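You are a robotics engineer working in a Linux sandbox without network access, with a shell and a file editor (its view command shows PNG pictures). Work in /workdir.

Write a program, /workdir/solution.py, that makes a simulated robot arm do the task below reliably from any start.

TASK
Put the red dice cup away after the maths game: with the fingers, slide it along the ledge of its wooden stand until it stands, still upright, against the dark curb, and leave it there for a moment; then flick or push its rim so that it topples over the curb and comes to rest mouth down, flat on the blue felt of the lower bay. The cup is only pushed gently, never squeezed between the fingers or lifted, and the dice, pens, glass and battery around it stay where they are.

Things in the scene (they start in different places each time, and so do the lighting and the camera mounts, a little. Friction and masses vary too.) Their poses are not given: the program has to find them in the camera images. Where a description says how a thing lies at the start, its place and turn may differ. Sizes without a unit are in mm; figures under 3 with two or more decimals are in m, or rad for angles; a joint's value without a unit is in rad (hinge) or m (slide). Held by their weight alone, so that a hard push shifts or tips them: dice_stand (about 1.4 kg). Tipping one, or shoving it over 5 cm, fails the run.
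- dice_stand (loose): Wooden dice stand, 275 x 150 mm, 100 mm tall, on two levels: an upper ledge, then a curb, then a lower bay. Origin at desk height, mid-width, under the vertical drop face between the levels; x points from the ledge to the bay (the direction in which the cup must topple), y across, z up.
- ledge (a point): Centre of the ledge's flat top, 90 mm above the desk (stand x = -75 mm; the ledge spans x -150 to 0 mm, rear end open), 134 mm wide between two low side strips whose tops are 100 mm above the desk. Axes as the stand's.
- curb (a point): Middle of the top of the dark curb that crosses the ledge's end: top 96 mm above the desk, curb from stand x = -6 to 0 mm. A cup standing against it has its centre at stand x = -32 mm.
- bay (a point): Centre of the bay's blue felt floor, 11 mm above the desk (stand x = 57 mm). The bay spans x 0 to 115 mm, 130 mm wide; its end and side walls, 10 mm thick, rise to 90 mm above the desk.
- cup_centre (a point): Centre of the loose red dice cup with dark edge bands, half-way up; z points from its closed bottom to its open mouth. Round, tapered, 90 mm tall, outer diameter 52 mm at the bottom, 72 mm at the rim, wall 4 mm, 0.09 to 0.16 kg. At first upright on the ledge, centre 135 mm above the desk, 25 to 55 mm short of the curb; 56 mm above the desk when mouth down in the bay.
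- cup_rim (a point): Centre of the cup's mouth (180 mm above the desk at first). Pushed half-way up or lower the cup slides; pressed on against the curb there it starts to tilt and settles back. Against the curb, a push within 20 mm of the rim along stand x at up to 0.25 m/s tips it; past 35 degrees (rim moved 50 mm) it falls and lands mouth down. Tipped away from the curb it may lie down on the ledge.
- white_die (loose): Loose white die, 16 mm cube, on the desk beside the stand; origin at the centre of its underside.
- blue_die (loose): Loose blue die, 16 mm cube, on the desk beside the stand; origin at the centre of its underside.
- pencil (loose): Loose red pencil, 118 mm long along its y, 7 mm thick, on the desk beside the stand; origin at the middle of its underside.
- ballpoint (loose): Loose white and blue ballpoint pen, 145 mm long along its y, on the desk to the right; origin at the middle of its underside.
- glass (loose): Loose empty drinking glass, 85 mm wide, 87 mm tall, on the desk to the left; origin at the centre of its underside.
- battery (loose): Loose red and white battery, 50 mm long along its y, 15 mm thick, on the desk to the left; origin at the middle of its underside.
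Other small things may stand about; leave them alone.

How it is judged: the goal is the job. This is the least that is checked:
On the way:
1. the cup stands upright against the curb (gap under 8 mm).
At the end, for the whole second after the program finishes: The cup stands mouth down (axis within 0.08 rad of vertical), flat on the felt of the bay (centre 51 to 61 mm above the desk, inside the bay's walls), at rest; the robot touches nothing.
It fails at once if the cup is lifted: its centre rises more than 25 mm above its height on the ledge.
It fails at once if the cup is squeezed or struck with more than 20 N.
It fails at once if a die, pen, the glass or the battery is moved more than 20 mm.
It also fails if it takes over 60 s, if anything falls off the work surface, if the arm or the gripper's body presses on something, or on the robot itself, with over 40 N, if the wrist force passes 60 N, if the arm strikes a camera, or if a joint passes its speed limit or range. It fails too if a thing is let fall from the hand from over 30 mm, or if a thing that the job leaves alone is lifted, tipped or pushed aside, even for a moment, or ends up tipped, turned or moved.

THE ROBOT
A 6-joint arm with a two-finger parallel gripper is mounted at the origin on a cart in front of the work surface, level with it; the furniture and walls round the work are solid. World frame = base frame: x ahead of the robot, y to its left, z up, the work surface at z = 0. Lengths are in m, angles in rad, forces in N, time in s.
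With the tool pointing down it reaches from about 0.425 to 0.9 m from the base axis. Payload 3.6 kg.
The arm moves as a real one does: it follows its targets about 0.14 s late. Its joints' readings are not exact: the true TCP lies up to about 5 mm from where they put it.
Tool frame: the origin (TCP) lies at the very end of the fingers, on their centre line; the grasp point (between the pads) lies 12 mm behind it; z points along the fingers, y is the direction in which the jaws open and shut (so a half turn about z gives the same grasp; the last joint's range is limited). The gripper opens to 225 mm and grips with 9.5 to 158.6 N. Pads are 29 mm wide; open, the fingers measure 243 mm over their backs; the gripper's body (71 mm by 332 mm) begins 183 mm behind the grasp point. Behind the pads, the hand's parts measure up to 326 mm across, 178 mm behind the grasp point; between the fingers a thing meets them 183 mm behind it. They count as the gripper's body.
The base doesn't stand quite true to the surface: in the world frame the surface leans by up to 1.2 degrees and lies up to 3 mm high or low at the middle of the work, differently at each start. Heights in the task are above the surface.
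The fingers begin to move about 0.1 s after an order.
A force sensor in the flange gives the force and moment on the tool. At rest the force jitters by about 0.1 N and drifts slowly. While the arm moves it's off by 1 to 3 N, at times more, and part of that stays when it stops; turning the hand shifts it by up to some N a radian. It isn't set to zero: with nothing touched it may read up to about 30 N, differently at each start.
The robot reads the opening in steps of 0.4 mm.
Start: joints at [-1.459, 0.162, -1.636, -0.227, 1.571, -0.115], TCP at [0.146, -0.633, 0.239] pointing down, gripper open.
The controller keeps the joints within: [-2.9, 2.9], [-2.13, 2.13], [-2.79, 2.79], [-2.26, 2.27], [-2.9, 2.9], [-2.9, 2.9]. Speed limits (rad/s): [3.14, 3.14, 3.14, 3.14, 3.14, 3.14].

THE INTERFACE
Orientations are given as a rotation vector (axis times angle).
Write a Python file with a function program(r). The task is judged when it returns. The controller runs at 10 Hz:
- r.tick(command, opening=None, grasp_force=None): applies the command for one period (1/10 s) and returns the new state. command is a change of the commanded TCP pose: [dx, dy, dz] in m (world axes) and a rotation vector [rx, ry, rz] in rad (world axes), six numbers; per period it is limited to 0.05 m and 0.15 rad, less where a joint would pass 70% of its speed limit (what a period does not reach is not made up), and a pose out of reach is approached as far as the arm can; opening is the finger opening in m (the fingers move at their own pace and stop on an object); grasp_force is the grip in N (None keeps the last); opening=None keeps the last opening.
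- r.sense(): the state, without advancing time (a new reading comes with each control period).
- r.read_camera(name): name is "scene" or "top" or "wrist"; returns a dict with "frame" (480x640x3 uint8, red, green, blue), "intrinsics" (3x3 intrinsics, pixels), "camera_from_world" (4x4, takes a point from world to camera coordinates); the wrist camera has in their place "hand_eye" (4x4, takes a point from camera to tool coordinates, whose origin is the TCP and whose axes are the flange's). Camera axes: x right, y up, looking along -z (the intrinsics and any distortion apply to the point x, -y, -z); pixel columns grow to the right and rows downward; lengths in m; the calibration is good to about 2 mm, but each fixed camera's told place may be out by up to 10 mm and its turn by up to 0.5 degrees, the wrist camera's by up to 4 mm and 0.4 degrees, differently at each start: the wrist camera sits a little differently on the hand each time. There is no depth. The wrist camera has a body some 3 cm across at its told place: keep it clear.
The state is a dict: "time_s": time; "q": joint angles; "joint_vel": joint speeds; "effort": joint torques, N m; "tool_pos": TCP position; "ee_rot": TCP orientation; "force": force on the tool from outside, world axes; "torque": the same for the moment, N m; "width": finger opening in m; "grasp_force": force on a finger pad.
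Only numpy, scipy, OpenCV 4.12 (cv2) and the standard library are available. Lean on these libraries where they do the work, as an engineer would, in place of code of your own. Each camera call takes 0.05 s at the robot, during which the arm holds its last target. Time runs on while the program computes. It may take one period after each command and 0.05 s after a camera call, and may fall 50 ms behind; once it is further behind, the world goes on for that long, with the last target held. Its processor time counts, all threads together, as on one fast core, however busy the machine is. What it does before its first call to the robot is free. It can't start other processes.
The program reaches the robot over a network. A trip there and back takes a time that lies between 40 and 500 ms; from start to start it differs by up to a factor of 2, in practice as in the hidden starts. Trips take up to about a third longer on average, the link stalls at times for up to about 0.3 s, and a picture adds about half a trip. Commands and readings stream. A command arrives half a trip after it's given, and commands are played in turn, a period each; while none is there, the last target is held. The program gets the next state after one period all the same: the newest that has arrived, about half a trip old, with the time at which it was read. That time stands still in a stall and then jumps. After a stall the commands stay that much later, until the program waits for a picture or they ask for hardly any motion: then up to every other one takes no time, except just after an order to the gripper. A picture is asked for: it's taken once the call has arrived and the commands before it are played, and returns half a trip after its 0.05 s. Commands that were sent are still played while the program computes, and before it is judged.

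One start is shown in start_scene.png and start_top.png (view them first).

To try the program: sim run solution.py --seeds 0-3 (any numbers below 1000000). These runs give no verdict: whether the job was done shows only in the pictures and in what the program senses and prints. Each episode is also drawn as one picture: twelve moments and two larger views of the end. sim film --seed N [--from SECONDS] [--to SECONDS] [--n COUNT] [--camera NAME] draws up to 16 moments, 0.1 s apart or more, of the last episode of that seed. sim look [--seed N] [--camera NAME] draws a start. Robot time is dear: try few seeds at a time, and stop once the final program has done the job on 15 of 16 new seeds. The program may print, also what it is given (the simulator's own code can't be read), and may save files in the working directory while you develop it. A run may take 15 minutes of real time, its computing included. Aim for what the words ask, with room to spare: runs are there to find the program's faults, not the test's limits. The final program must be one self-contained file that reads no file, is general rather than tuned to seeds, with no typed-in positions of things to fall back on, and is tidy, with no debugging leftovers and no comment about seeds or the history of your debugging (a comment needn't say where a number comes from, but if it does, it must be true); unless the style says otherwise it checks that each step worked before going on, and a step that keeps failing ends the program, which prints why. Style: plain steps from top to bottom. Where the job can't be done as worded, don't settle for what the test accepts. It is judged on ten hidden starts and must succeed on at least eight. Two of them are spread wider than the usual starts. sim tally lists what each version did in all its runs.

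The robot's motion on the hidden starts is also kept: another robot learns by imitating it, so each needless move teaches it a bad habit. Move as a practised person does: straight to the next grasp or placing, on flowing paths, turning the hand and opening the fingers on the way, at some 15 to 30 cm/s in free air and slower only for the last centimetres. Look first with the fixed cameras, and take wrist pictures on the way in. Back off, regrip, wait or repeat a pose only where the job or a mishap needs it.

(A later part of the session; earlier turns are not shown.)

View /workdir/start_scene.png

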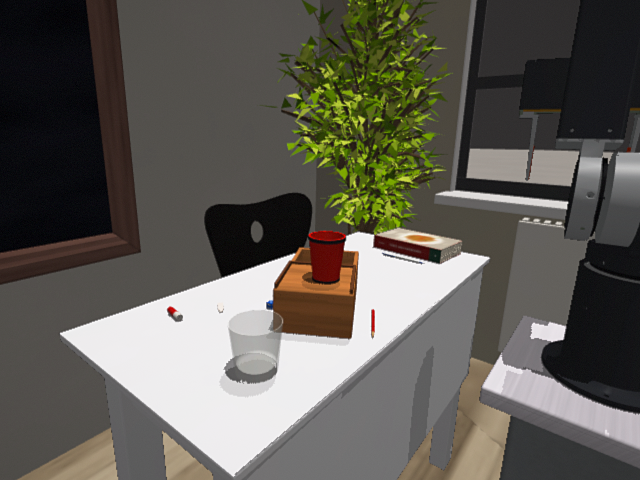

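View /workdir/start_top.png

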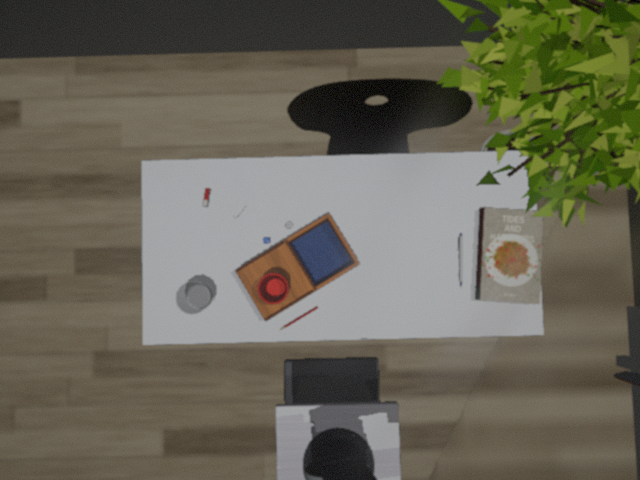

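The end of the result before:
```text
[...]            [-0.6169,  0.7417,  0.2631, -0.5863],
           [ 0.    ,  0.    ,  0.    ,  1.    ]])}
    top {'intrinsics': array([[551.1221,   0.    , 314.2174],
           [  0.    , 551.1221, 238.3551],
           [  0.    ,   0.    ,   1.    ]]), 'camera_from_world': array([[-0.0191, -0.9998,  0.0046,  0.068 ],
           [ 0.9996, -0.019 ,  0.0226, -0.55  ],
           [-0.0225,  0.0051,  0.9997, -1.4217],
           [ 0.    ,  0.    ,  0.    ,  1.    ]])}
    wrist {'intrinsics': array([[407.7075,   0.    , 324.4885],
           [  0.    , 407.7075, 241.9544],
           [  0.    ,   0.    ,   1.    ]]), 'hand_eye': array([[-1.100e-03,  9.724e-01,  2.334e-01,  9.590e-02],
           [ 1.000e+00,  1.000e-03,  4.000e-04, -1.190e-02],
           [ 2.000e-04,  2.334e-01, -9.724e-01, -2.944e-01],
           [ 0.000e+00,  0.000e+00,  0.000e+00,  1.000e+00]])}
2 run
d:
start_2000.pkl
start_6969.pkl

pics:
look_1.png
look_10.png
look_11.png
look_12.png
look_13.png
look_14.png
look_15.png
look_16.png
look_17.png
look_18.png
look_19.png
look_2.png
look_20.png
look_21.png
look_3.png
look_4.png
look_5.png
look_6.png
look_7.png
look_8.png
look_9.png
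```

```bash
cd /workdir; cat > explore.py <<'E'
import pickle,time,numpy as np,cv2
from scipy.spatial.transform import Rotation as Rot
def backproject(px,K,T,z):
    d=np.c_[(px[:,0]-K[0,2])/K[0,0],-(px[:,1]-K[1,2])/K[1,1],-np.ones(len(px))]@T[:3,:3].T
    return T[:3,3]+d*((z-T[2,3])/d[:,2])[:,None]
def masks(f):
    h,s,v=cv2.split(cv2.cvtColor(cv2.GaussianBlur(f,(3,3),0),cv2.COLOR_RGB2HSV))
    return ((h<5)|(h>172))&(s>140)&(v>30),(h>=5)&(h<22)&(s>130)&(v>25),(h>100)&(h<125)&(s>80)&(v>20)
def pix(m): return np.argwhere(m)[:,::-1].astype(float)
def coarse(c):
    red,wood,blue=masks(c['frame']);K=c['intrinsics'];T=np.linalg.inv(c['camera_from_world'])
    m=cv2.morphologyEx((red|wood|blue).astype(np.uint8),cv2.MORPH_CLOSE,np.ones((5,5)))
    m=cv2.morphologyEx(m,cv2.MORPH_OPEN,cv2.getStructuringElement(cv2.MORPH_ELLIPSE,(11,11)))
    n,l=cv2.connectedComponents(m)
    k=1+np.argmax(np.bincount(l[blue],minlength=n)[1:]); m=l==k
    box=cv2.boxPoints(cv2.minAreaRect(backproject(pix(m),K,T,.09)[:,:2].astype(np.float32)))
    e=sorted([box[1]-box[0],box[2]-box[1]],key=np.linalg.norm); print([np.linalg.norm(x) for x in e])
    a=e[1]*np.sign(e[1]@(backproject(pix(m&blue),K,T,.05)[:,:2].mean(0)-box.mean(0)))
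    a/=np.linalg.norm(a)
    return box.mean(0)+.0125*a,np.arctan2(a[1],a[0]),backproject(pix(m&red),K,T,.14).mean(0)
def program(r):
    s=r.sense(); log=[];pics=[]
    tag=int(abs(s['force'][0])*1000)
    top=r.read_camera('top'); o,yaw,cup=coarse(top); print(o,yaw,cup)
    def pic():
        c=r.read_camera('wrist'); pics.append((c,r.sense()))
    pic()
    P=[s['tool_pos'].copy(),Rot.from_rotvec(s['ee_rot'])]
    def go(p,R,T,op=0):
        p0,R0=P; w=(R*R0.inv()).as_rotvec(); n=int(T*10)
        for i in range(1,n+1):
            u=i/n;u=u*u*(3-2*u)
            if T>2.5:
                a=np.arctan2(p0[1],p0[0])*(1-u)+u*np.arctan2(p[1],p[0]); rr=np.hypot(*p0[:2])*(1-u)+u*np.hypot(*p[:2])
                q=np.array([rr*np.cos(a),rr*np.sin(a),p0[2]*(1-u)+u*p[2]])
            else: q=p0*(1-u)+u*p
            Q=Rot.from_rotvec(w*u)*R0
            s=r.tick(np.r_[q-P[0],(Q*P[1].inv()).as_rotvec()],op,10); P[:]=q,Q; log.append((q,s))
    a=np.array([np.cos(yaw),np.sin(yaw),0])
    R=Rot.from_euler('z',yaw)*Rot.from_euler('y',-15,degrees=True)*Rot.from_euler('x',np.pi)
    p=cup-.07*a;p[2]=.22
    go(p,R,3.5);pic();go(p,R,.6);pic()
    pics.append((r.read_camera('scene'),r.sense()))
    for c,s in pics: print(s['time_s'],s['tool_pos']-p,s['q'],s['width'])
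    pickle.dump((top,pics,log,(o,yaw,cup)),open('d/ex_%d.pkl'%tag,'wb'))
E
sim run explore.py --seeds 0-1; python3 -c "
import pickle,cv2,numpy as np
o=[]
for t in (6969,2000):
    top,p,l,_=pickle.load(open(f'd/ex_{t}.pkl','rb'));o.append(np.hstack([p[1][0]['frame'],p[3][0]['frame']]))
    print([round(s['width'],3) for q,s in l])
cv2.imwrite('m.png',np.vstack(o)[...,::-1])"
```

View /workdir/m.png

```text
seed 0: ran (6.16 s)
  peaks (forces smoothed over 0.04 s; joint_speed as a share of its limit): {'wrist_N': 1.67, 'joint_speed': 0.23}
  printed:
    [np.float32(0.14166881), np.float32(0.26623967)]
    [ 0.51011356 -0.08465351] -1.1682297640687667 [ 0.4818884  -0.01460788  0.14      ]
    0.2583 [-0.30832877 -0.68287884  0.01803307] [-1.45930156  0.16183972 -1.63630009 -0.22643031  1.57079204 -0.11530739] 0.22499100000000002
    3.9417 [ 0.00120168 -0.001072    0.00096722] [ 0.15495064 -0.32006011 -2.21030532 -0.38706131  1.3180415   1.31493086] 0.000351
    4.7 [-1.20601301e-05 -3.19303920e-04  4.26857957e-04] [ 0.15872864 -0.3203197  -2.210308   -0.38380693  1.31592607  1.3187389 ] 0.000351
    4.8333 [-1.92677149e-05 -3.11283123e-04  4.22353843e-04] [ 0.15874561 -0.32031776 -2.21030294 -0.38378322  1.31592956  1.31873742] 0.000351
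seed 1: ran (6.12 s)
  peaks (forces smoothed over 0.04 s; joint_speed as a share of its limit): {'wrist_N': 1.42, 'joint_speed': 0.2}
  printed:
    [np.float32(0.14649433), np.float32(0.26579413)]
    [0.64780107 0.04672127] 1.0690802115209501 [ 0.6033524  -0.04193315  0.14      ]
    0.2667 [-0.42356022 -0.52977515  0.01802589] [-1.4593154   0.16184878 -1.63629879 -0.22642164  1.57079507 -0.11530259] 0.22499100000000002
    3.9167 [-0.00011048 -0.00213158  0.0005883 ] [-0.49064571 -0.03524354 -1.94602047 -0.34392803  1.83320439 -1.55251382] 0.000351
    4.65 [ 3.52833248e-05 -3.26321050e-04  5.20966959e-04] [-0.48788631 -0.03563778 -1.94663711 -0.34404135  1.83357537 -1.55645325] 0.000351
    4.7833 [ 4.25583125e-05 -3.07665671e-04  5.25273125e-04] [-0.48785187 -0.03564059 -1.94663629 -0.34404982  1.83357773 -1.55645572] 0.000351
seed 0 drawn, picture: /workdir/pics/film_4_0.png
seed 1 drawn, picture: /workdir/pics/film_4_1.png
2 run
[0.225, 0.225, 0.218, 0.205, 0.196, 0.178, 0.163, 0.15, 0.136, 0.123, 0.11, 0.096, 0.082, 0.069, 0.057, 0.042, 0.029, 0.015, 0.003, 0.0, 0.0, 0.0, 0.0, 0.0, 0.0, 0.0, 0.0, 0.0, 0.0, 0.0, 0.0, 0.0, 0.0, 0.0, 0.0, 0.0, 0.0, 0.0, 0.0, 0.0, 0.0]
[0.225, 0.224, 0.212, 0.199, 0.186, 0.174, 0.16, 0.145, 0.132, 0.119, 0.106, 0.091, 0.079, 0.064, 0.051, 0.038, 0.024, 0.011, 0.001, 0.0, 0.0, 0.0, 0.0, 0.0, 0.0, 0.0, 0.0, 0.0, 0.0, 0.0, 0.0, 0.0, 0.0, 0.0, 0.0, 0.0, 0.0, 0.0, 0.0, 0.0, 0.0]
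```

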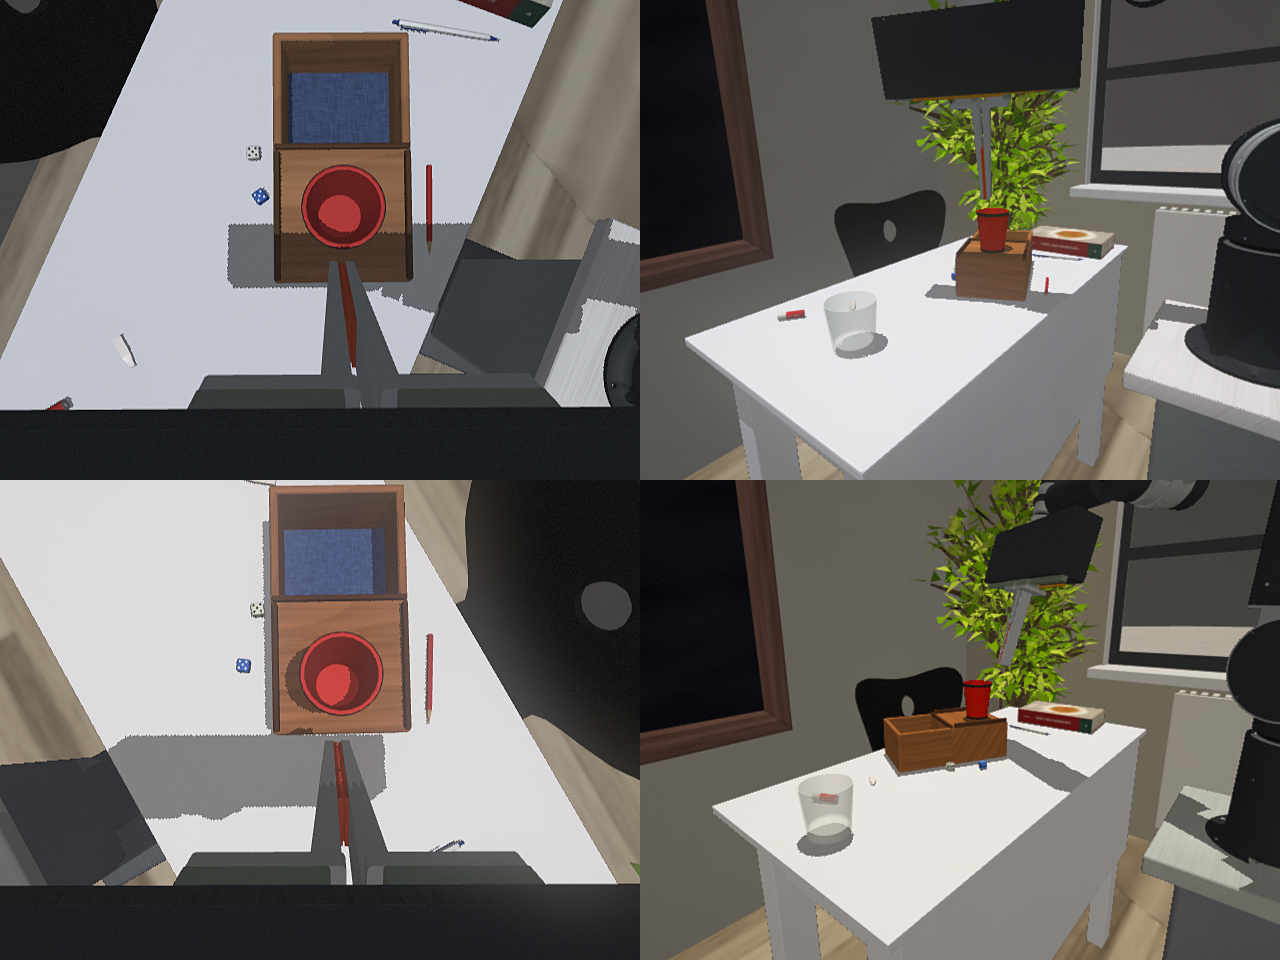

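```bash
cd /workdir; python3 -c "
import pickle,cv2,numpy as np
o=[]
for t in (6969,2000):
    top,p,l,_=pickle.load(open(f'd/ex_{t}.pkl','rb'));c=p[2][0];K=c['intrinsics'];H=np.linalg.inv(c['hand_eye'])
    im=cv2.resize(c['frame'][110:310,262:422],None,fx=5,fy=5,interpolation=cv2.INTER_NEAREST)
    for P in [(.0145,.009,0),(.0145,-.009,0),(.0145,0,0),(.0145,0,-.05)]:
        q=H[:3,:3]@P+H[:3,3];u=K@(q*[1,-1,-1]);u=u[:2]/u[2];print(u)
        cv2.circle(im,tuple(int(x) for x in (u-[262,110]+.5)*5),3,(0,255,0),-1)
    o.append(im)
    print(c['frame'][258:266,334],c['frame'][266,326:358])
cv2.imwrite('m.png',np.hstack(o)[...,::-1])"
```

View /workdir/m.png

```text
[352.56105797 255.87644924]
[328.52317367 255.89995805]
[340.54196399 255.88820379]
[343.56800738 277.06207785]
[[70 51 41]
 [70 51 38]
 [71 55 43]
 [70 67 68]
 [69 74 77]
 [70 73 77]
 [72 74 78]
 [72 74 77]] [[77 58 44]
 [76 56 42]
 [77 54 39]
 [66 74 81]
 [70 74 78]
 [70 74 76]
 [69 73 77]
 [73 75 78]
 [71 75 77]
 [71 74 76]
 [70 75 79]
 [70 80 85]
 [77 34 22]
 [81 37 26]
 [81 36 29]
 [87 39 27]
 [81 42 26]
 [79 32 19]
 [80 36 27]
 [84 38 27]
 [71 59 55]
 [72 78 82]
 [71 74 78]
 [71 75 78]
 [70 73 76]
 [72 75 77]
 [72 74 77]
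 [73 75 78]
 [70 75 79]
 [71 71 73]
 [75 53 35]
 [78 60 44]]
[352.55906931 255.87617995]
[328.52119776 255.89968875]
[340.53998171 255.8879345 ]
[343.56564772 277.06174426]
[[133 131 133]
 [131 128 129]
 [135 133 135]
 [127 113 111]
 [108  67  58]
 [102  45  35]
 [105  49  40]
 [104  49  39]] [[ 94  91  92]
 [ 95  93  93]
 [ 91  89  90]
 [ 94  91  92]
 [ 93  91  92]
 [ 94  92  93]
 [ 92  94  97]
 [103  74  66]
 [103  45  36]
 [ 83  47  41]
 [123  55  44]
 [114  53  44]
 [ 95  50  44]
 [103  53  43]
 [105  51  41]
 [101  48  39]
 [ 87  92  95]
 [ 95  94  95]
 [ 93  91  92]
 [ 92  89  90]
 [ 94  91  93]
 [ 95  91  93]
 [ 95  91  93]
 [ 93  90  90]
 [ 90  87  88]
 [124 121 122]
 [134 130 133]
 [132 128 129]
 [133 129 130]
 [132 128 130]
 [133 129 130]
 [129 126 127]]
```

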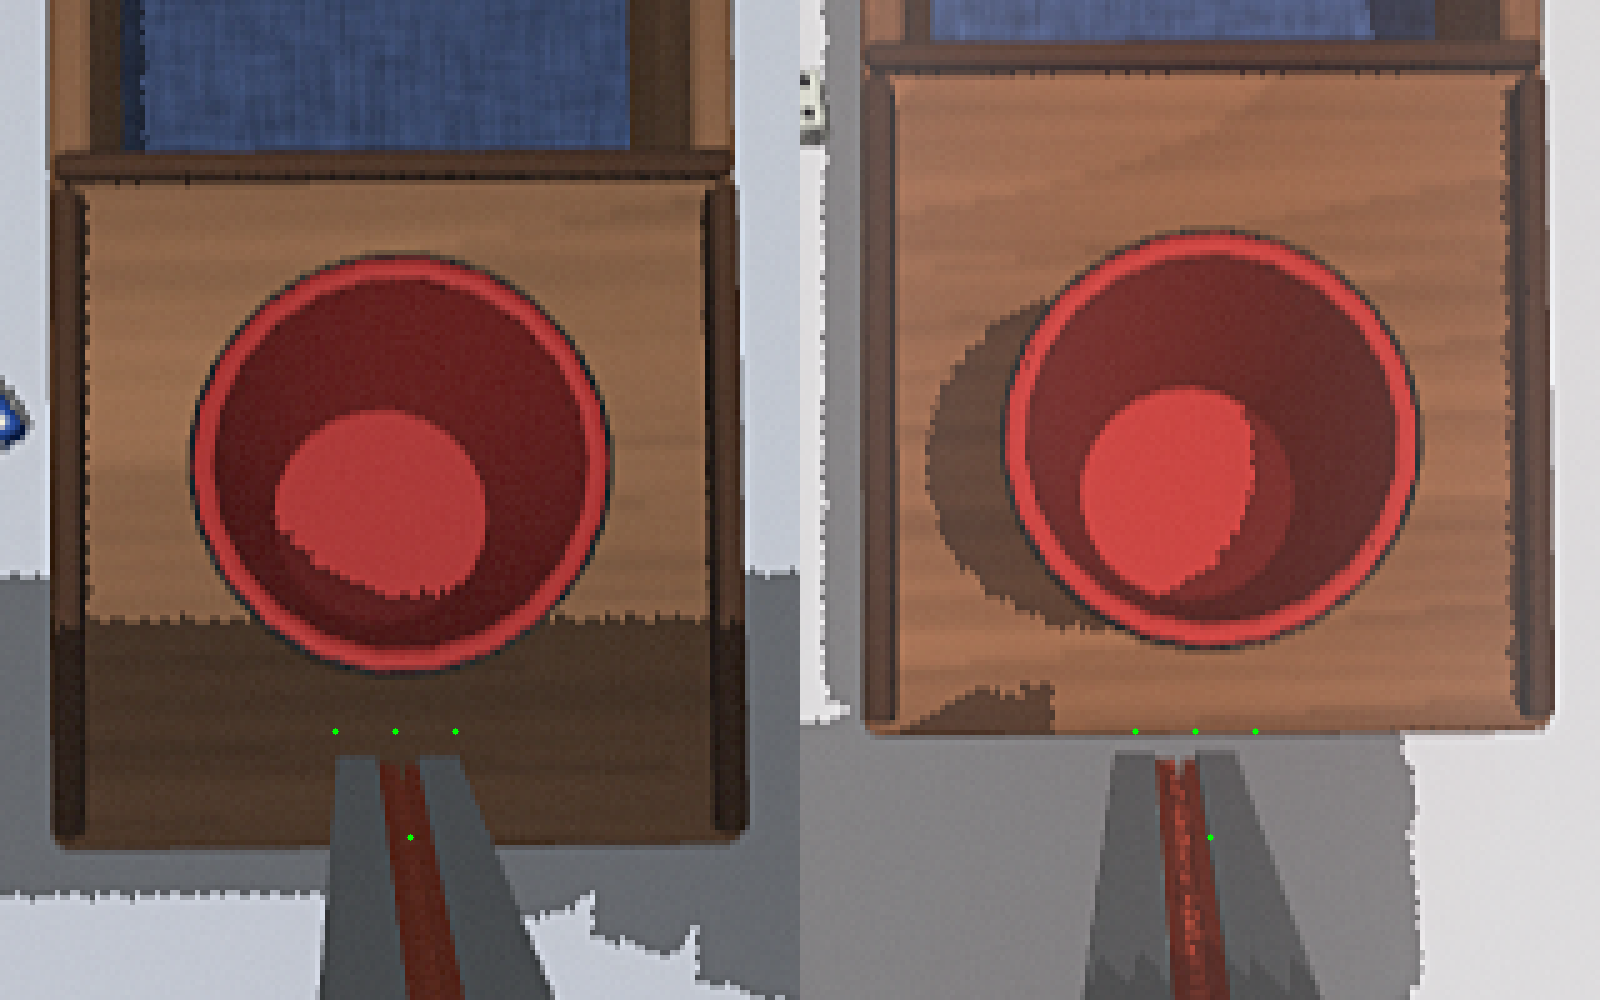

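```bash
cd /workdir; cat > kin.py <<'E'
import pickle,numpy as np,itertools
from scipy.spatial.transform import Rotation as R
from scipy.optimize import least_squares
S=[s for t in (6969,2000) for q,s in pickle.load(open(f'd/ex_{t}.pkl','rb'))[2]][::2]
def fk(q,p,s5):
    R1=R.from_euler('z',q[0]);R2=R1*R.from_euler('y',q[1]);R3=R2*R.from_euler('y',-q[2]);R4=R3*R.from_euler('y',q[3]-np.pi/2)
    R5=R4*R.from_euler('x',s5*(q[4]-np.pi/2));R6=R5*R.from_euler('z',-q[5])*R.from_euler('x',np.pi)
    return R1.apply([0,p[0],p[1]])+R2.apply([0,0,p[2]])+R3.apply([0,0,p[3]])+R4.apply([p[4],0,0])+R5.apply([0,0,-p[5]]),R6
best=min(((least_squares(lambda p:np.concatenate([np.r_[fk(s['q'],p,s5)[0]-s['tool_pos'],(fk(s['q'],p,s5)[1]*R.from_rotvec(s['ee_rot']).inv()).as_rotvec()] for s in S]),[.07,.3,.5,.5,.1,.4]),s5) for s5 in (1,-1)),key=lambda x:x[0].cost)
p,s5=best[0].x,best[1];print(p,s5,best[0].cost)
for x in (.33,.36,.4,.45,.8):
  for z in (.12,.22):
   for yaw in (0,1.,-1.):
    G=R.from_euler('ZYX',[yaw,-.26,np.pi])
    f=least_squares(lambda q:np.r_[fk(q,p,s5)[0]-[x,0,z],(fk(q,p,s5)[1]*G.inv()).as_rotvec()],[0,0,-2,-.3,1.57,0]);print(x,z,yaw,f.x.round(2),round(f.cost,6))
E
python3 kin.py
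```

```bash
cd /workdir; mkdir -p tops; for s in $(seq 0 47); do f=$(sim look --seed $s --camera top | awk '{print $2}'); cp $f tops/$s.png; done; python3 -c "
import cv2,numpy as np
im=[cv2.putText(cv2.resize(cv2.imread(f'tops/{i}.png')[110:380,120:570],None,fx=.66,fy=.66),str(i),(3,18),0,.6,(0,255,255),2) for i in range(12,48)]
cv2.imwrite('m.png',np.vstack([np.hstack(im[i:i+6]) for i in range(0,36,6)]))"
```

View /workdir/m.png

```text
[0.07479 0.2799  0.4294  0.34454 0.2409  0.38778] 1 2.4961609979929434e-19
0.33 0.12 0 [-0.33 -0.94 -2.8  -0.54  1.65 -0.32] 0.0
0.33 0.12 1.0 [-0.56 -0.75 -2.62 -0.3   1.83 -1.56] 0.0
0.33 0.12 -1.0 [ 0.03 -0.68 -2.71 -0.59  1.35  1.02] 0.0
0.33 0.22 0 [-0.33 -0.99 -2.5  -0.18  1.65 -0.32] 0.0
0.33 0.22 1.0 [-0.56 -0.79 -2.33  0.03  1.83 -1.56] 0.0
0.33 0.22 -1.0 [ 0.03 -0.79 -2.42 -0.2   1.35  1.02] 0.0
0.36 0.12 0 [-0.29 -0.73 -2.8  -0.75  1.64 -0.28] 0.0
0.36 0.12 1.0 [-0.51 -0.61 -2.6  -0.44  1.83 -1.5 ] 0.0
0.36 0.12 -1.0 [ 0.03 -0.54 -2.68 -0.71  1.35  1.01] 0.0
0.36 0.22 0 [-0.29 -0.87 -2.5  -0.31  1.64 -0.28] 0.0
0.36 0.22 1.0 [-0.51 -0.7  -2.32 -0.07  1.83 -1.5 ] 0.0
0.36 0.22 -1.0 [ 0.03 -0.68 -2.4  -0.28  1.35  1.01] 0.0
0.4 0.12 0 [-0.25 -0.5  -2.77 -0.95  1.63 -0.24] 0.0
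0.4 0.12 1.0 [-0.45 -0.45 -2.57 -0.58  1.83 -1.45] 0.0
0.4 0.12 -1.0 [ 0.03 -0.38 -2.63 -0.82  1.35  1.01] 0.0
0.4 0.22 0 [-0.25 -0.71 -2.49 -0.46  1.63 -0.24] 0.0
0.4 0.22 1.0 [-0.45 -0.57 -2.3  -0.19  1.83 -1.45] 0.0
0.4 0.22 -1.0 [ 0.03 -0.55 -2.37 -0.38  1.35  1.01] 0.0
0.45 0.12 0 [-0.22 -0.28 -2.7  -1.1   1.63 -0.21] 0.0
0.45 0.12 1.0 [-0.39 -0.27 -2.5  -0.7   1.83 -1.39] 0.0
0.45 0.12 -1.0 [ 0.02 -0.21 -2.54 -0.9   1.35  1.01] 0.0
0.45 0.22 0 [-0.22 -0.52 -2.44 -0.6   1.63 -0.21] 0.0
0.45 0.22 1.0 [-0.39 -0.42 -2.25 -0.31  1.83 -1.39] 0.0
0.45 0.22 -1.0 [ 0.02 -0.4  -2.31 -0.48  1.35  1.01] 0.0
0.8 0.12 0 [-0.11  0.49 -1.79 -0.97  1.6  -0.1 ] 0.0
0.8 0.12 1.0 [-0.21  0.52 -1.6  -0.64  1.81 -1.2 ] 0.0
0.8 0.12 -1.0 [ 0.01  0.54 -1.61 -0.72  1.35  1.  ] 0.0
0.8 0.22 0 [-0.11  0.36 -1.65 -0.7   1.6  -0.1 ] 0.0
0.8 0.22 1.0 [-0.21  0.43 -1.44 -0.38  1.81 -1.2 ] 0.0
0.8 0.22 -1.0 [ 0.01  0.44 -1.45 -0.46  1.35  1.  ] 0.0
```

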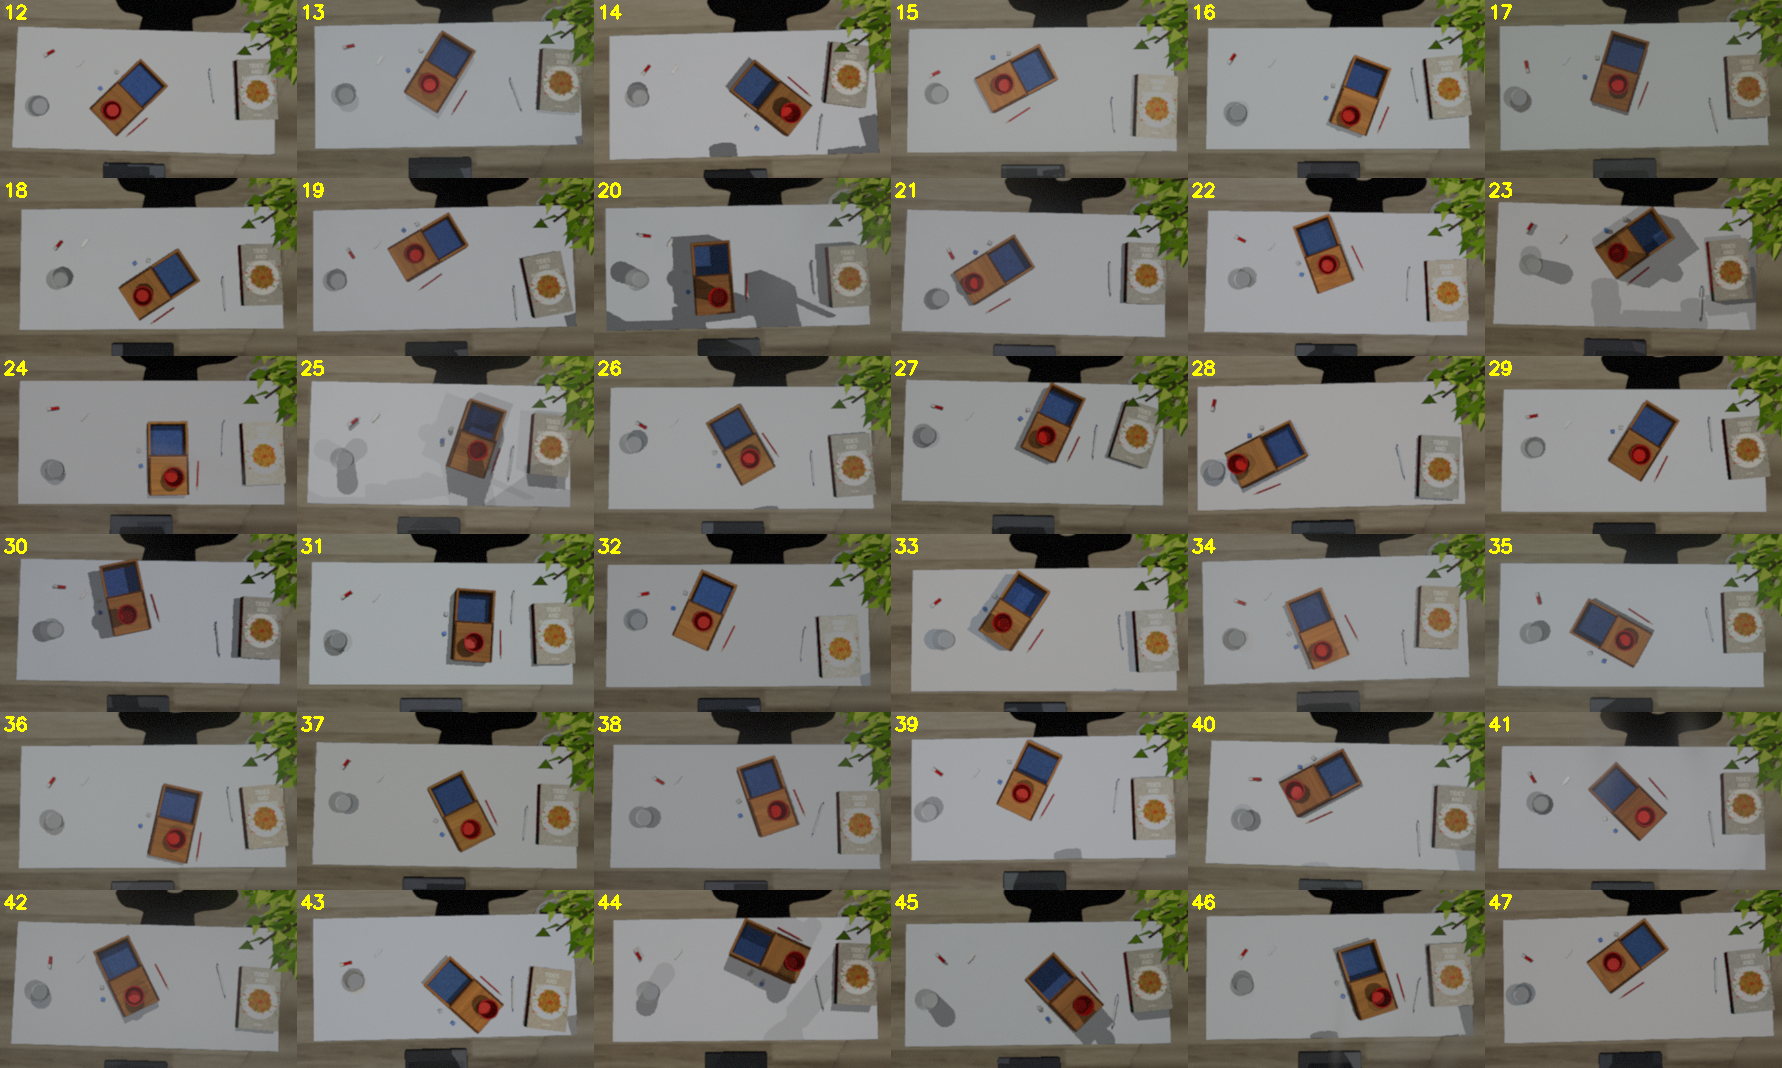

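```bash
cd /workdir; cat > solution.py <<'E'
"""Slide the dice cup against the curb of its stand, then topple it into the bay.

The fingers stay shut and push with the front edge of their tips. The hand leans
back, so the tips reach in under the cup's flared wall and the wrist camera looks
straight down on the work. Lengths are in m, angles in rad, times in s.
"""
import cv2
import numpy as np
from scipy.ndimage import uniform_filter1d
from scipy.optimize import least_squares
from scipy.spatial.transform import Rotation

# The stand, in its own frame. A stand pose is [x, y, z, yaw].
LEDGE_Z = 0.090
FELT_Z = 0.011
CURB_X = -0.006
BAY_LENGTH = 0.115
BAY_HALF_WIDTH = 0.065
STAND_EDGES = [  # start, end, direction leading off the wood
    ((-0.140, 0.075, 0.098), (-0.015, 0.075, 0.098), (0, 1, 0)),
    ((-0.140, -0.075, 0.098), (-0.015, -0.075, 0.098), (0, -1, 0)),
    ((0.010, 0.075, 0.088), (0.115, 0.075, 0.088), (0, 1, 0)),
    ((0.010, -0.075, 0.088), (0.115, -0.075, 0.088), (0, -1, 0)),
    ((0.125, -0.065, 0.088), (0.125, 0.065, 0.088), (1, 0, 0)),
    ((-0.150, -0.065, 0.088), (-0.150, 0.065, 0.088), (-1, 0, 0)),
    ((0.000, -0.045, 0.095), (0.000, 0.045, 0.095), (1, 0, 0)),
]

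# The cup.
CUP_HEIGHT = 0.090
BASE_RADIUS = 0.026
RIM_RADIUS = 0.036
RIM_Z = LEDGE_Z + CUP_HEIGHT
AT_CURB_X = CURB_X - BASE_RADIUS

# The hand and its pushes. Heights are in the stand's frame.
PERIOD = 0.1
TIP = np.array([0.0125, 0.0, 0.0])  # pushing edge of the fingertips, tool frame
LEAN = np.radians(14)
TURN_RATE = 0.9
INNER_REACH = 0.48
CLEAR_Z = RIM_Z + 0.035
SLIDE_Z = LEDGE_Z + 0.028
TOPPLE_Z = RIM_Z - 0.011
TOPPLE_END_X = -0.012
MAX_OFF_CENTRE = 0.015
MAX_GAP = 0.004
MAX_FORCE = 10.0


class StepFailed(Exception):
    """A step did not work; the message says why."""


# ---------------------------------------------------------------- geometry

def to_world(stand, points):
    return Rotation.from_euler("z", stand[3]).apply(points) + stand[:3]


def to_stand(stand, points):
    return Rotation.from_euler("z", -stand[3]).apply(points - stand[:3])


def cup_radius(z):
    """Outer radius, at height z, of the cup standing on the ledge."""
    return np.interp(z, [LEDGE_Z, RIM_Z], [BASE_RADIUS, RIM_RADIUS])


def hand_pose(stand, xy, z, turn=0.0):
    """Hand pose with the fingertips at a point given in the stand's frame."""
    return np.r_[to_world(stand, np.r_[xy, z]), stand[3] + turn, LEAN]


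# ------------------------------------------------------------------ vision

class View:
    """A picture, as colour differences that haze leaves alone, and its camera."""

    def __init__(self, shot, world_from_camera):
        red, green, blue = cv2.split(shot["frame"].astype(np.float32))
        self.redness = np.minimum(red - 2 * green + blue, red - green)
        self.blueness = (blue - np.maximum(red, green)) / (red + green + blue + 60)
        self.warmth = (red - blue) / (red + green + blue + 30)
        self.matrix = shot["intrinsics"] @ np.diag([1, -1, -1]) @ world_from_camera[:3, :3].T
        self.eye = world_from_camera[:3, 3]

    def project(self, points):
        rays = (points - self.eye) @ self.matrix.T
        return rays[..., :2] / rays[..., 2:]

    def on_plane(self, pixels, z):
        """World points at height z that are seen at the given pixels."""
        rays = np.insert(pixels, 2, 1, axis=-1) @ np.linalg.inv(self.matrix).T
        return self.eye + rays * (z - self.eye[2]) / rays[..., 2:]

    def sample(self, image, points):
        """Values of the image at world points; NaN outside the picture."""
        pixels = self.project(points).astype(np.float32)[None]
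        return cv2.remap(image, pixels, None, cv2.INTER_LINEAR, borderValue=np.nan)[0]

    def find_edges(self, image, points, normals, reach):
        """Pixel and size of the image's sharpest fall along each point's normal."""
        steps = np.linspace(-reach, reach, 41)
        lines = points[:, None] + steps[:, None] * normals[:, None]
        values = self.sample(image, lines.reshape(-1, 3)).reshape(len(points), -1)
        falls = uniform_filter1d(np.nan_to_num(values[:, :-4] - values[:, 4:]), 3, axis=1)
        found = lines[np.arange(len(points)), falls.argmax(axis=1) + 2]
        return self.project(found), falls.max(axis=1)


def top_view(r):
    shot = r.read_camera("top")
    return View(shot, np.linalg.inv(shot["camera_from_world"]))


def wrist_view(shot, state, hand_eye):
    tool = np.eye(4)
    tool[:3, :3] = Rotation.from_rotvec(state["ee_rot"]).as_matrix()
    tool[:3, 3] = state["tool_pos"]
    return View(shot, tool @ hand_eye)


def find_patch(view, image, around, z, near, far, size):
    """Centre of the image's strongest patch at height z, in a ring round a point."""
    cell = 0.005
    axis = np.arange(-far - size, far + size, cell)
    dx, dy = np.meshgrid(axis, axis)
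    points = np.dstack([around[0] + dx, around[1] + dy, np.full_like(dx, z)])
    plan = cv2.remap(image, view.project(points).astype(np.float32), None, cv2.INTER_LINEAR)
    score = cv2.GaussianBlur(np.maximum(plan, 0), (0, 0), size / cell / 3)
    distance = np.hypot(dx, dy)
    ring = (distance >= near) & (distance <= far)
    return points[ring][score[ring].argmax()]


def fit_stand(view, stand, reaches, height_weight):
    """Refine a stand pose by fitting the stand's edges to those of the wood."""
    model = np.vstack([np.linspace(start, end, 14) for start, end, _ in STAND_EDGES])
    outward = np.repeat([edge[2] for edge in STAND_EDGES], 14, axis=0)
    height = stand[2]
    for reach in reaches:
        points = to_world(stand, model)
        normals = to_world(stand, outward) - stand[:3]
        pixels, falls = view.find_edges(view.warmth, points, normals, reach)
        seen = falls > 0.25 * np.percentile(falls, 75)
        across = view.project(points + 0.001 * normals) - view.project(points)
        across /= np.linalg.norm(across, axis=1, keepdims=True)

        def misfit(pose):
            errors = np.sum((view.project(to_world(pose, model)) - pixels) * across, axis=1)
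            return np.r_[np.arcsinh(errors[seen]), height_weight * (pose[2] - height)]

        fit = least_squares(misfit, stand, x_scale=[1, 1, 1, 10], ftol=1e-4, max_nfev=20)
        stand = fit.x
    if np.sum(np.abs(fit.fun[:-1]) < 1.2) < 0.45 * len(model):
        raise StepFailed("the stand's outline does not show in the picture")
    return stand


def fit_circle(view, centre, radius):
    """Fit a level circle to the red outline: its centre and the share that fits."""
    angles = np.linspace(0, 2 * np.pi, 60, endpoint=False)
    normals = np.c_[np.cos(angles), np.sin(angles), np.zeros_like(angles)]
    level = np.nanmedian(view.sample(view.redness, centre + 0.7 * radius * normals))
    if not level > 8:
        return centre, 0.0
    image = np.minimum(view.redness, level)
    for reach in (0.020, 0.006):
        pixels, _ = view.find_edges(image, centre + radius * normals, normals, reach)
        outline = view.on_plane(pixels, centre[2])[:, :2]
        fit = least_squares(lambda c: np.linalg.norm(outline - c[:2], axis=1) - c[2],
                            np.r_[centre[:2], radius], loss="soft_l1", f_scale=0.0005)
        centre = np.r_[fit.x[:2], centre[2]]
    errors = np.linalg.norm(outline - centre[:2], axis=1) - radius
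    return centre, np.mean(np.abs(errors) < 0.0025)


def survey(view):
    """Rough stand pose and cup position (world frame) from the top camera."""
    bay = find_patch(view, view.blueness, (0, 0), LEDGE_Z / 2, 0.35, 1.0, BAY_LENGTH)
    cup = find_patch(view, view.redness, bay, RIM_Z - CUP_HEIGHT / 2, 0.08, 0.19, 2 * RIM_RADIUS)
    yaw = np.arctan2(bay[1] - cup[1], bay[0] - cup[0])
    origin = bay[:2] - BAY_LENGTH / 2 * np.array([np.cos(yaw), np.sin(yaw)])
    return fit_stand(view, np.r_[origin, 0.0, yaw], (0.045, 0.025, 0.015), 3000), cup


def find_upright_cup(view, stand):
    """Stand-frame x, y of the cup on the ledge, from its rim in a wrist picture."""
    ledge = to_world(stand, [-0.06, 0.0, RIM_Z])
    guess = find_patch(view, view.redness, ledge, ledge[2], 0.0, 0.07, 2 * RIM_RADIUS)
    rim, share = fit_circle(view, guess, RIM_RADIUS)
    if share < 0.6:
        raise StepFailed("no upright cup shows on the ledge")
    return to_stand(stand, rim)[:2]


def true_hand_eye(shot):
    """Shift the told camera mount so that the fingertips lie where they are seen.

    The shut pads show as a red stripe between grey fingers, ending at the tips.
    """
    view = View(shot, shot["hand_eye"])
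    column, row = np.round(view.project(TIP)).astype(int)
    stripe = np.float32([[-1] * 5 + [0] + [10 / 7] * 7 + [0] + [-1] * 5]) / 10
    contrast = cv2.filter2D(view.warmth, -1, stripe)[row - 14:row + 22, column - 14:column + 15]
    contrast = np.clip(contrast, 0, np.median(contrast[-8:].max(axis=1)))
    onset = cv2.matchTemplate(contrast, np.float32([[-1] * 3] * 4 + [[1] * 3] * 4), cv2.TM_CCORR)
    _, strength, _, (left, top) = cv2.minMaxLoc(onset)
    if strength < 0.2:
        raise StepFailed("the shut fingertips do not show in the wrist picture")
    pixel = np.array([column - 14 + left + 1.0, row - 14 + top + 3.5])
    hand_eye = shot["hand_eye"].copy()
    hand_eye[:3, 3] += TIP - view.on_plane(pixel, 0.0)
    return hand_eye


# ------------------------------------------------------------------ motion

class Hand:
    """Moves the shut fingers. A hand pose is [tip x, tip y, tip z, yaw, lean]."""

    def __init__(self, r):
        self.r = r
        state = r.sense()
        self.tcp = state["tool_pos"]
        self.rotation = Rotation.from_rotvec(state["ee_rot"])
        yaw, pitch, _ = self.rotation.as_euler("ZYX")
        self.pose = np.r_[self.tcp + self.rotation.apply(TIP), yaw, -pitch]

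    def step(self, pose):
        rotation = Rotation.from_euler("ZYX", [pose[3], -pose[4], np.pi])
        tcp = pose[:3] - rotation.apply(TIP)
        command = np.r_[tcp - self.tcp, (rotation * self.rotation.inv()).as_rotvec()]
        self.pose, self.tcp, self.rotation = pose, tcp, rotation
        return self.r.tick(command, opening=0.0, grasp_force=10.0)

    def hold(self, seconds):
        for _ in range(round(seconds / PERIOD)):
            self.step(self.pose)

    def follow(self, legs, blend=3, max_force=MAX_FORCE):
        """Pass through (pose, speed) legs, rounding the corners over `blend` periods."""
        poses = np.array([self.pose] + [pose for pose, _ in legs])
        moves = np.diff(poses, axis=0)
        durations = np.maximum(np.linalg.norm(moves[:, :3], axis=1) / [speed for _, speed in legs],
                               np.linalg.norm(moves[:, 3:], axis=1) / TURN_RATE)
        knots = np.r_[0, np.cumsum(durations)]
        times = PERIOD * (np.arange(1, np.ceil(knots[-1] / PERIOD) + blend) - blend // 2)
        path = np.column_stack([np.interp(times, knots, values) for values in poses.T])
        path = uniform_filter1d(path, blend, axis=0, mode="nearest")
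        rest_force = self.r.sense()["force"]
        for index, pose in enumerate(path):
            force = np.linalg.norm(self.step(pose)["force"] - rest_force)
            if force > max_force:
                for earlier in path[:index][::-1][:8]:
                    self.step(earlier)
                raise StepFailed(f"the hand met {force:.0f} N and backed off")

    def picture(self):
        """Let the arm catch up, then take a wrist picture and the state with it."""
        self.hold(0.2)
        shot = self.r.read_camera("wrist")
        state = self.r.sense()
        if np.linalg.norm(state["tool_pos"] - self.tcp) > 0.006:
            raise StepFailed("the arm is not where it was sent")
        return shot, state


def path_round_base(start, goal):
    """Hand poses from start to goal, bowed outwards just enough to stay in reach."""
    line = np.linspace(start, goal, 30)
    straight = line[:, 0] + 1j * line[:, 1]
    ends = straight[[0, -1]]
    arc = np.linspace(*np.abs(ends), 30) * np.exp(1j * np.linspace(*np.angle(ends), 30))
    for bow in np.linspace(0, 1, 11):
        track = straight + bow * (arc - straight)
        if np.abs(track).min() > min(INNER_REACH, np.abs(ends).min() - 0.005):
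            break
    return np.c_[track.real, track.imag, line[:, 2:]][1:]
E
cat > t_top.py <<'E'
from solution import *
import pickle,time
top=pickle.load(open('d/ex_2000.pkl','rb'))[0]
def draw(v,im,stand,k,o):
    for a,b,_ in STAND_EDGES:
        p=((v.project(to_world(stand,np.array([a,b])))-o+.5)*k).astype(int);cv2.line(im,tuple(p[0].tolist()),tuple(p[1].tolist()),(0,255,0),1)
if __name__=='__main__':
  out=[]
  for i in range(48):
    top['frame']=cv2.imread(f'tops/{i}.png')[...,::-1].copy();t=time.process_time()
    v=View(top,np.linalg.inv(top['camera_from_world']))
    try: st,cup=survey(v)
    except StepFailed as e: print(i,e);out.append(np.zeros((210,210,3),np.uint8));continue
    print(i,st.round(3),to_stand(st,cup).round(3),round(time.process_time()-t,3))
    o=v.project(st[:3]+[0,0,.09]).astype(int)-70
    im=cv2.resize(top['frame'][o[1]:o[1]+140,o[0]:o[0]+140],None,fx=1.5,fy=1.5);draw(v,im,st,1.5,o)
    cv2.circle(im,tuple(((v.project(cup)-o+.5)*1.5).astype(int).tolist()),2,(255,255,0),-1);out.append(im)
  cv2.imwrite('m.png',np.vstack([np.hstack(out[i:i+8]) for i in range(0,48,8)])[...,::-1])
  for t in (6969,2000):
    top,p,l,_=pickle.load(open(f'd/ex_{t}.pkl','rb'))
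    st,cup=survey(View(top,np.linalg.inv(top['camera_from_world'])));print(st,to_stand(st,cup))
    for c,s in p[1:3]:
        t=time.process_time();H=true_hand_eye(c);v=wrist_view(c,s,H);s2=fit_stand(v,st,(.03,.012,.006),20)
        print(' ',(H-c['hand_eye'])[:3,3].round(4),s2.round(4),find_upright_cup(v,s2).round(4),time.process_time()-t)
E
OMP_NUM_THREADS=1 python3 t_top.py
```

View /workdir/m.png

```text
0 [ 0.47  -0.095 -0.    -1.181] [-0.076  0.007  0.135] 0.04
1 [ 0.648  0.046 -0.     1.068] [-0.097  0.004  0.135] 0.024
2 [ 0.591  0.029 -0.    -0.984] [-0.078 -0.012  0.135] 0.031
3 the stand's outline does not show in the picture
4 [ 0.571 -0.018 -0.    -0.993] [-0.092  0.015  0.135] 0.027
5 [ 0.577  0.152 -0.    -0.525] [-0.089  0.007  0.135] 0.03
6 the stand's outline does not show in the picture
7 [ 0.538  0.218 -0.    -0.658] [-0.068 -0.002  0.135] 0.029
8 [ 0.523  0.135 -0.     0.692] [-0.066  0.007  0.135] 0.032
9 [ 0.567 -0.037 -0.     0.63 ] [-0.051 -0.013  0.135] 0.032
10 the stand's outline does not show in the picture
11 [ 0.517  0.095 -0.    -1.156] [-0.092 -0.002  0.135] 0.033
12 the stand's outline does not show in the picture
13 [ 0.608 -0.002 -0.    -0.575] [-0.07   0.008  0.135] 0.028
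14 [ 0.506 -0.108 -0.     0.871] [-0.09  -0.     0.135] 0.026
15 [ 0.578  0.058 -0.    -1.102] [-0.063 -0.002  0.135] 0.027
16 [ 0.52  -0.107 -0.    -0.379] [-0.094  0.016  0.135] 0.029
17 [ 0.611  0.03  -0.    -0.316] [-0.064 -0.007  0.135] 0.026
18 the stand's outline does not show in the picture
19 the stand's outline does not show in the picture
20 [ 0.508  0.096 -0.     0.056] [-0.081 -0.013  0.135] 0.035
21 [ 0.534  0.142 -0.    -1.038] [-0.098 -0.007  0.135] 0.03
22 the stand's outline does not show in the picture
23 [ 0.632 -0.032 -0.    -0.983] [-0.086 -0.002  0.135] 0.028
24 [ 0.495 -0.087 -0.    -0.012] [-0.077 -0.011  0.135] 0.027
25 [ 0.568 -0.136 -0.    -0.361] [-0.06  -0.013  0.135] 0.027
26 the stand's outline does not show in the picture
27 the stand's outline does not show in the picture
28 [ 0.509  0.232 -0.    -1.117] [-0.113  0.009  0.135] 0.027
29 [ 0.557 -0.06  -0.    -0.572] [-0.062 -0.013  0.135] 0.032
30 the stand's outline does not show in the picture
31 [ 0.535 -0.119 -0.    -0.09 ] [-0.078  0.005  0.135] 0.026
32 [ 0.594  0.119 -0.    -0.45 ] [-0.054 -0.016  0.135] 0.029
33 [ 0.589  0.068 -0.    -0.583] [-0.077  0.015  0.135] 0.035
34 [ 0.525  0.061 -0.     0.364] [-0.092  0.016  0.135] 0.03
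35 [ 0.504  0.078 -0.     1.048] [-0.068 -0.003  0.135] 0.032
36 [ 0.461 -0.115 -0.    -0.249] [-0.065 -0.003  0.135] 0.023
37 [ 0.505 -0.067 -0.     0.452] [-0.078  0.005  0.135] 0.031
38 [ 0.56  -0.104 -0.     0.299] [-0.073 -0.007  0.135] 0.026
39 [ 0.621  0.012 -0.    -0.454] [-0.068  0.007  0.135] 0.033
40 [ 0.606  0.031 -0.    -1.094] [-0.104  0.01   0.135] 0.024
41 [ 0.54   0.015 -0.     0.752] [-0.091 -0.006  0.135] 0.036
42 [ 0.558  0.072 -0.     0.433] [-0.096  0.007  0.135] 0.04
43 [ 0.482 -0.07  -0.     0.801] [-0.104 -0.018  0.135] 0.024
44 [ 0.639 -0.105 -0.     1.11 ] [-0.103  0.001  0.135] 0.026
45 [ 0.494 -0.095 -0.     0.742] [-0.093 -0.012  0.135] 0.031
46 [ 0.54  -0.125 -0.     0.28 ] [-0.086 -0.019  0.135] 0.03
47 [ 0.626 -0.006 -0.    -0.937] [-0.074  0.007  0.135] 0.03
[ 5.10823030e-01 -8.52903710e-02 -1.64888654e-04 -1.17679337e+00] [-0.07835577  0.00244405  0.13516489]
  [ 0.0024 -0.0004  0.    ] [ 0.5043 -0.0801 -0.0032 -1.1606] [-0.0785  0.0026] 0.02076545999999979
  [ 0.0024 -0.0004  0.    ] [ 0.5056 -0.0819 -0.0031 -1.161 ] [-0.0784  0.0025] 0.016279839999999712
[ 6.47964547e-01  4.63816597e-02 -1.52376005e-04  1.07012819e+00] [-0.09713114  0.00380782  0.13515238]
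  [0.0024 0.0026 0.    ] [ 0.657   0.0393 -0.0039  1.082 ] [-0.0982  0.003 ] 0.016488750000000163
  [0.0024 0.0026 0.    ] [ 0.6578  0.0367 -0.0042  1.0744] [-0.0983  0.0029] 0.015139730000000018
```

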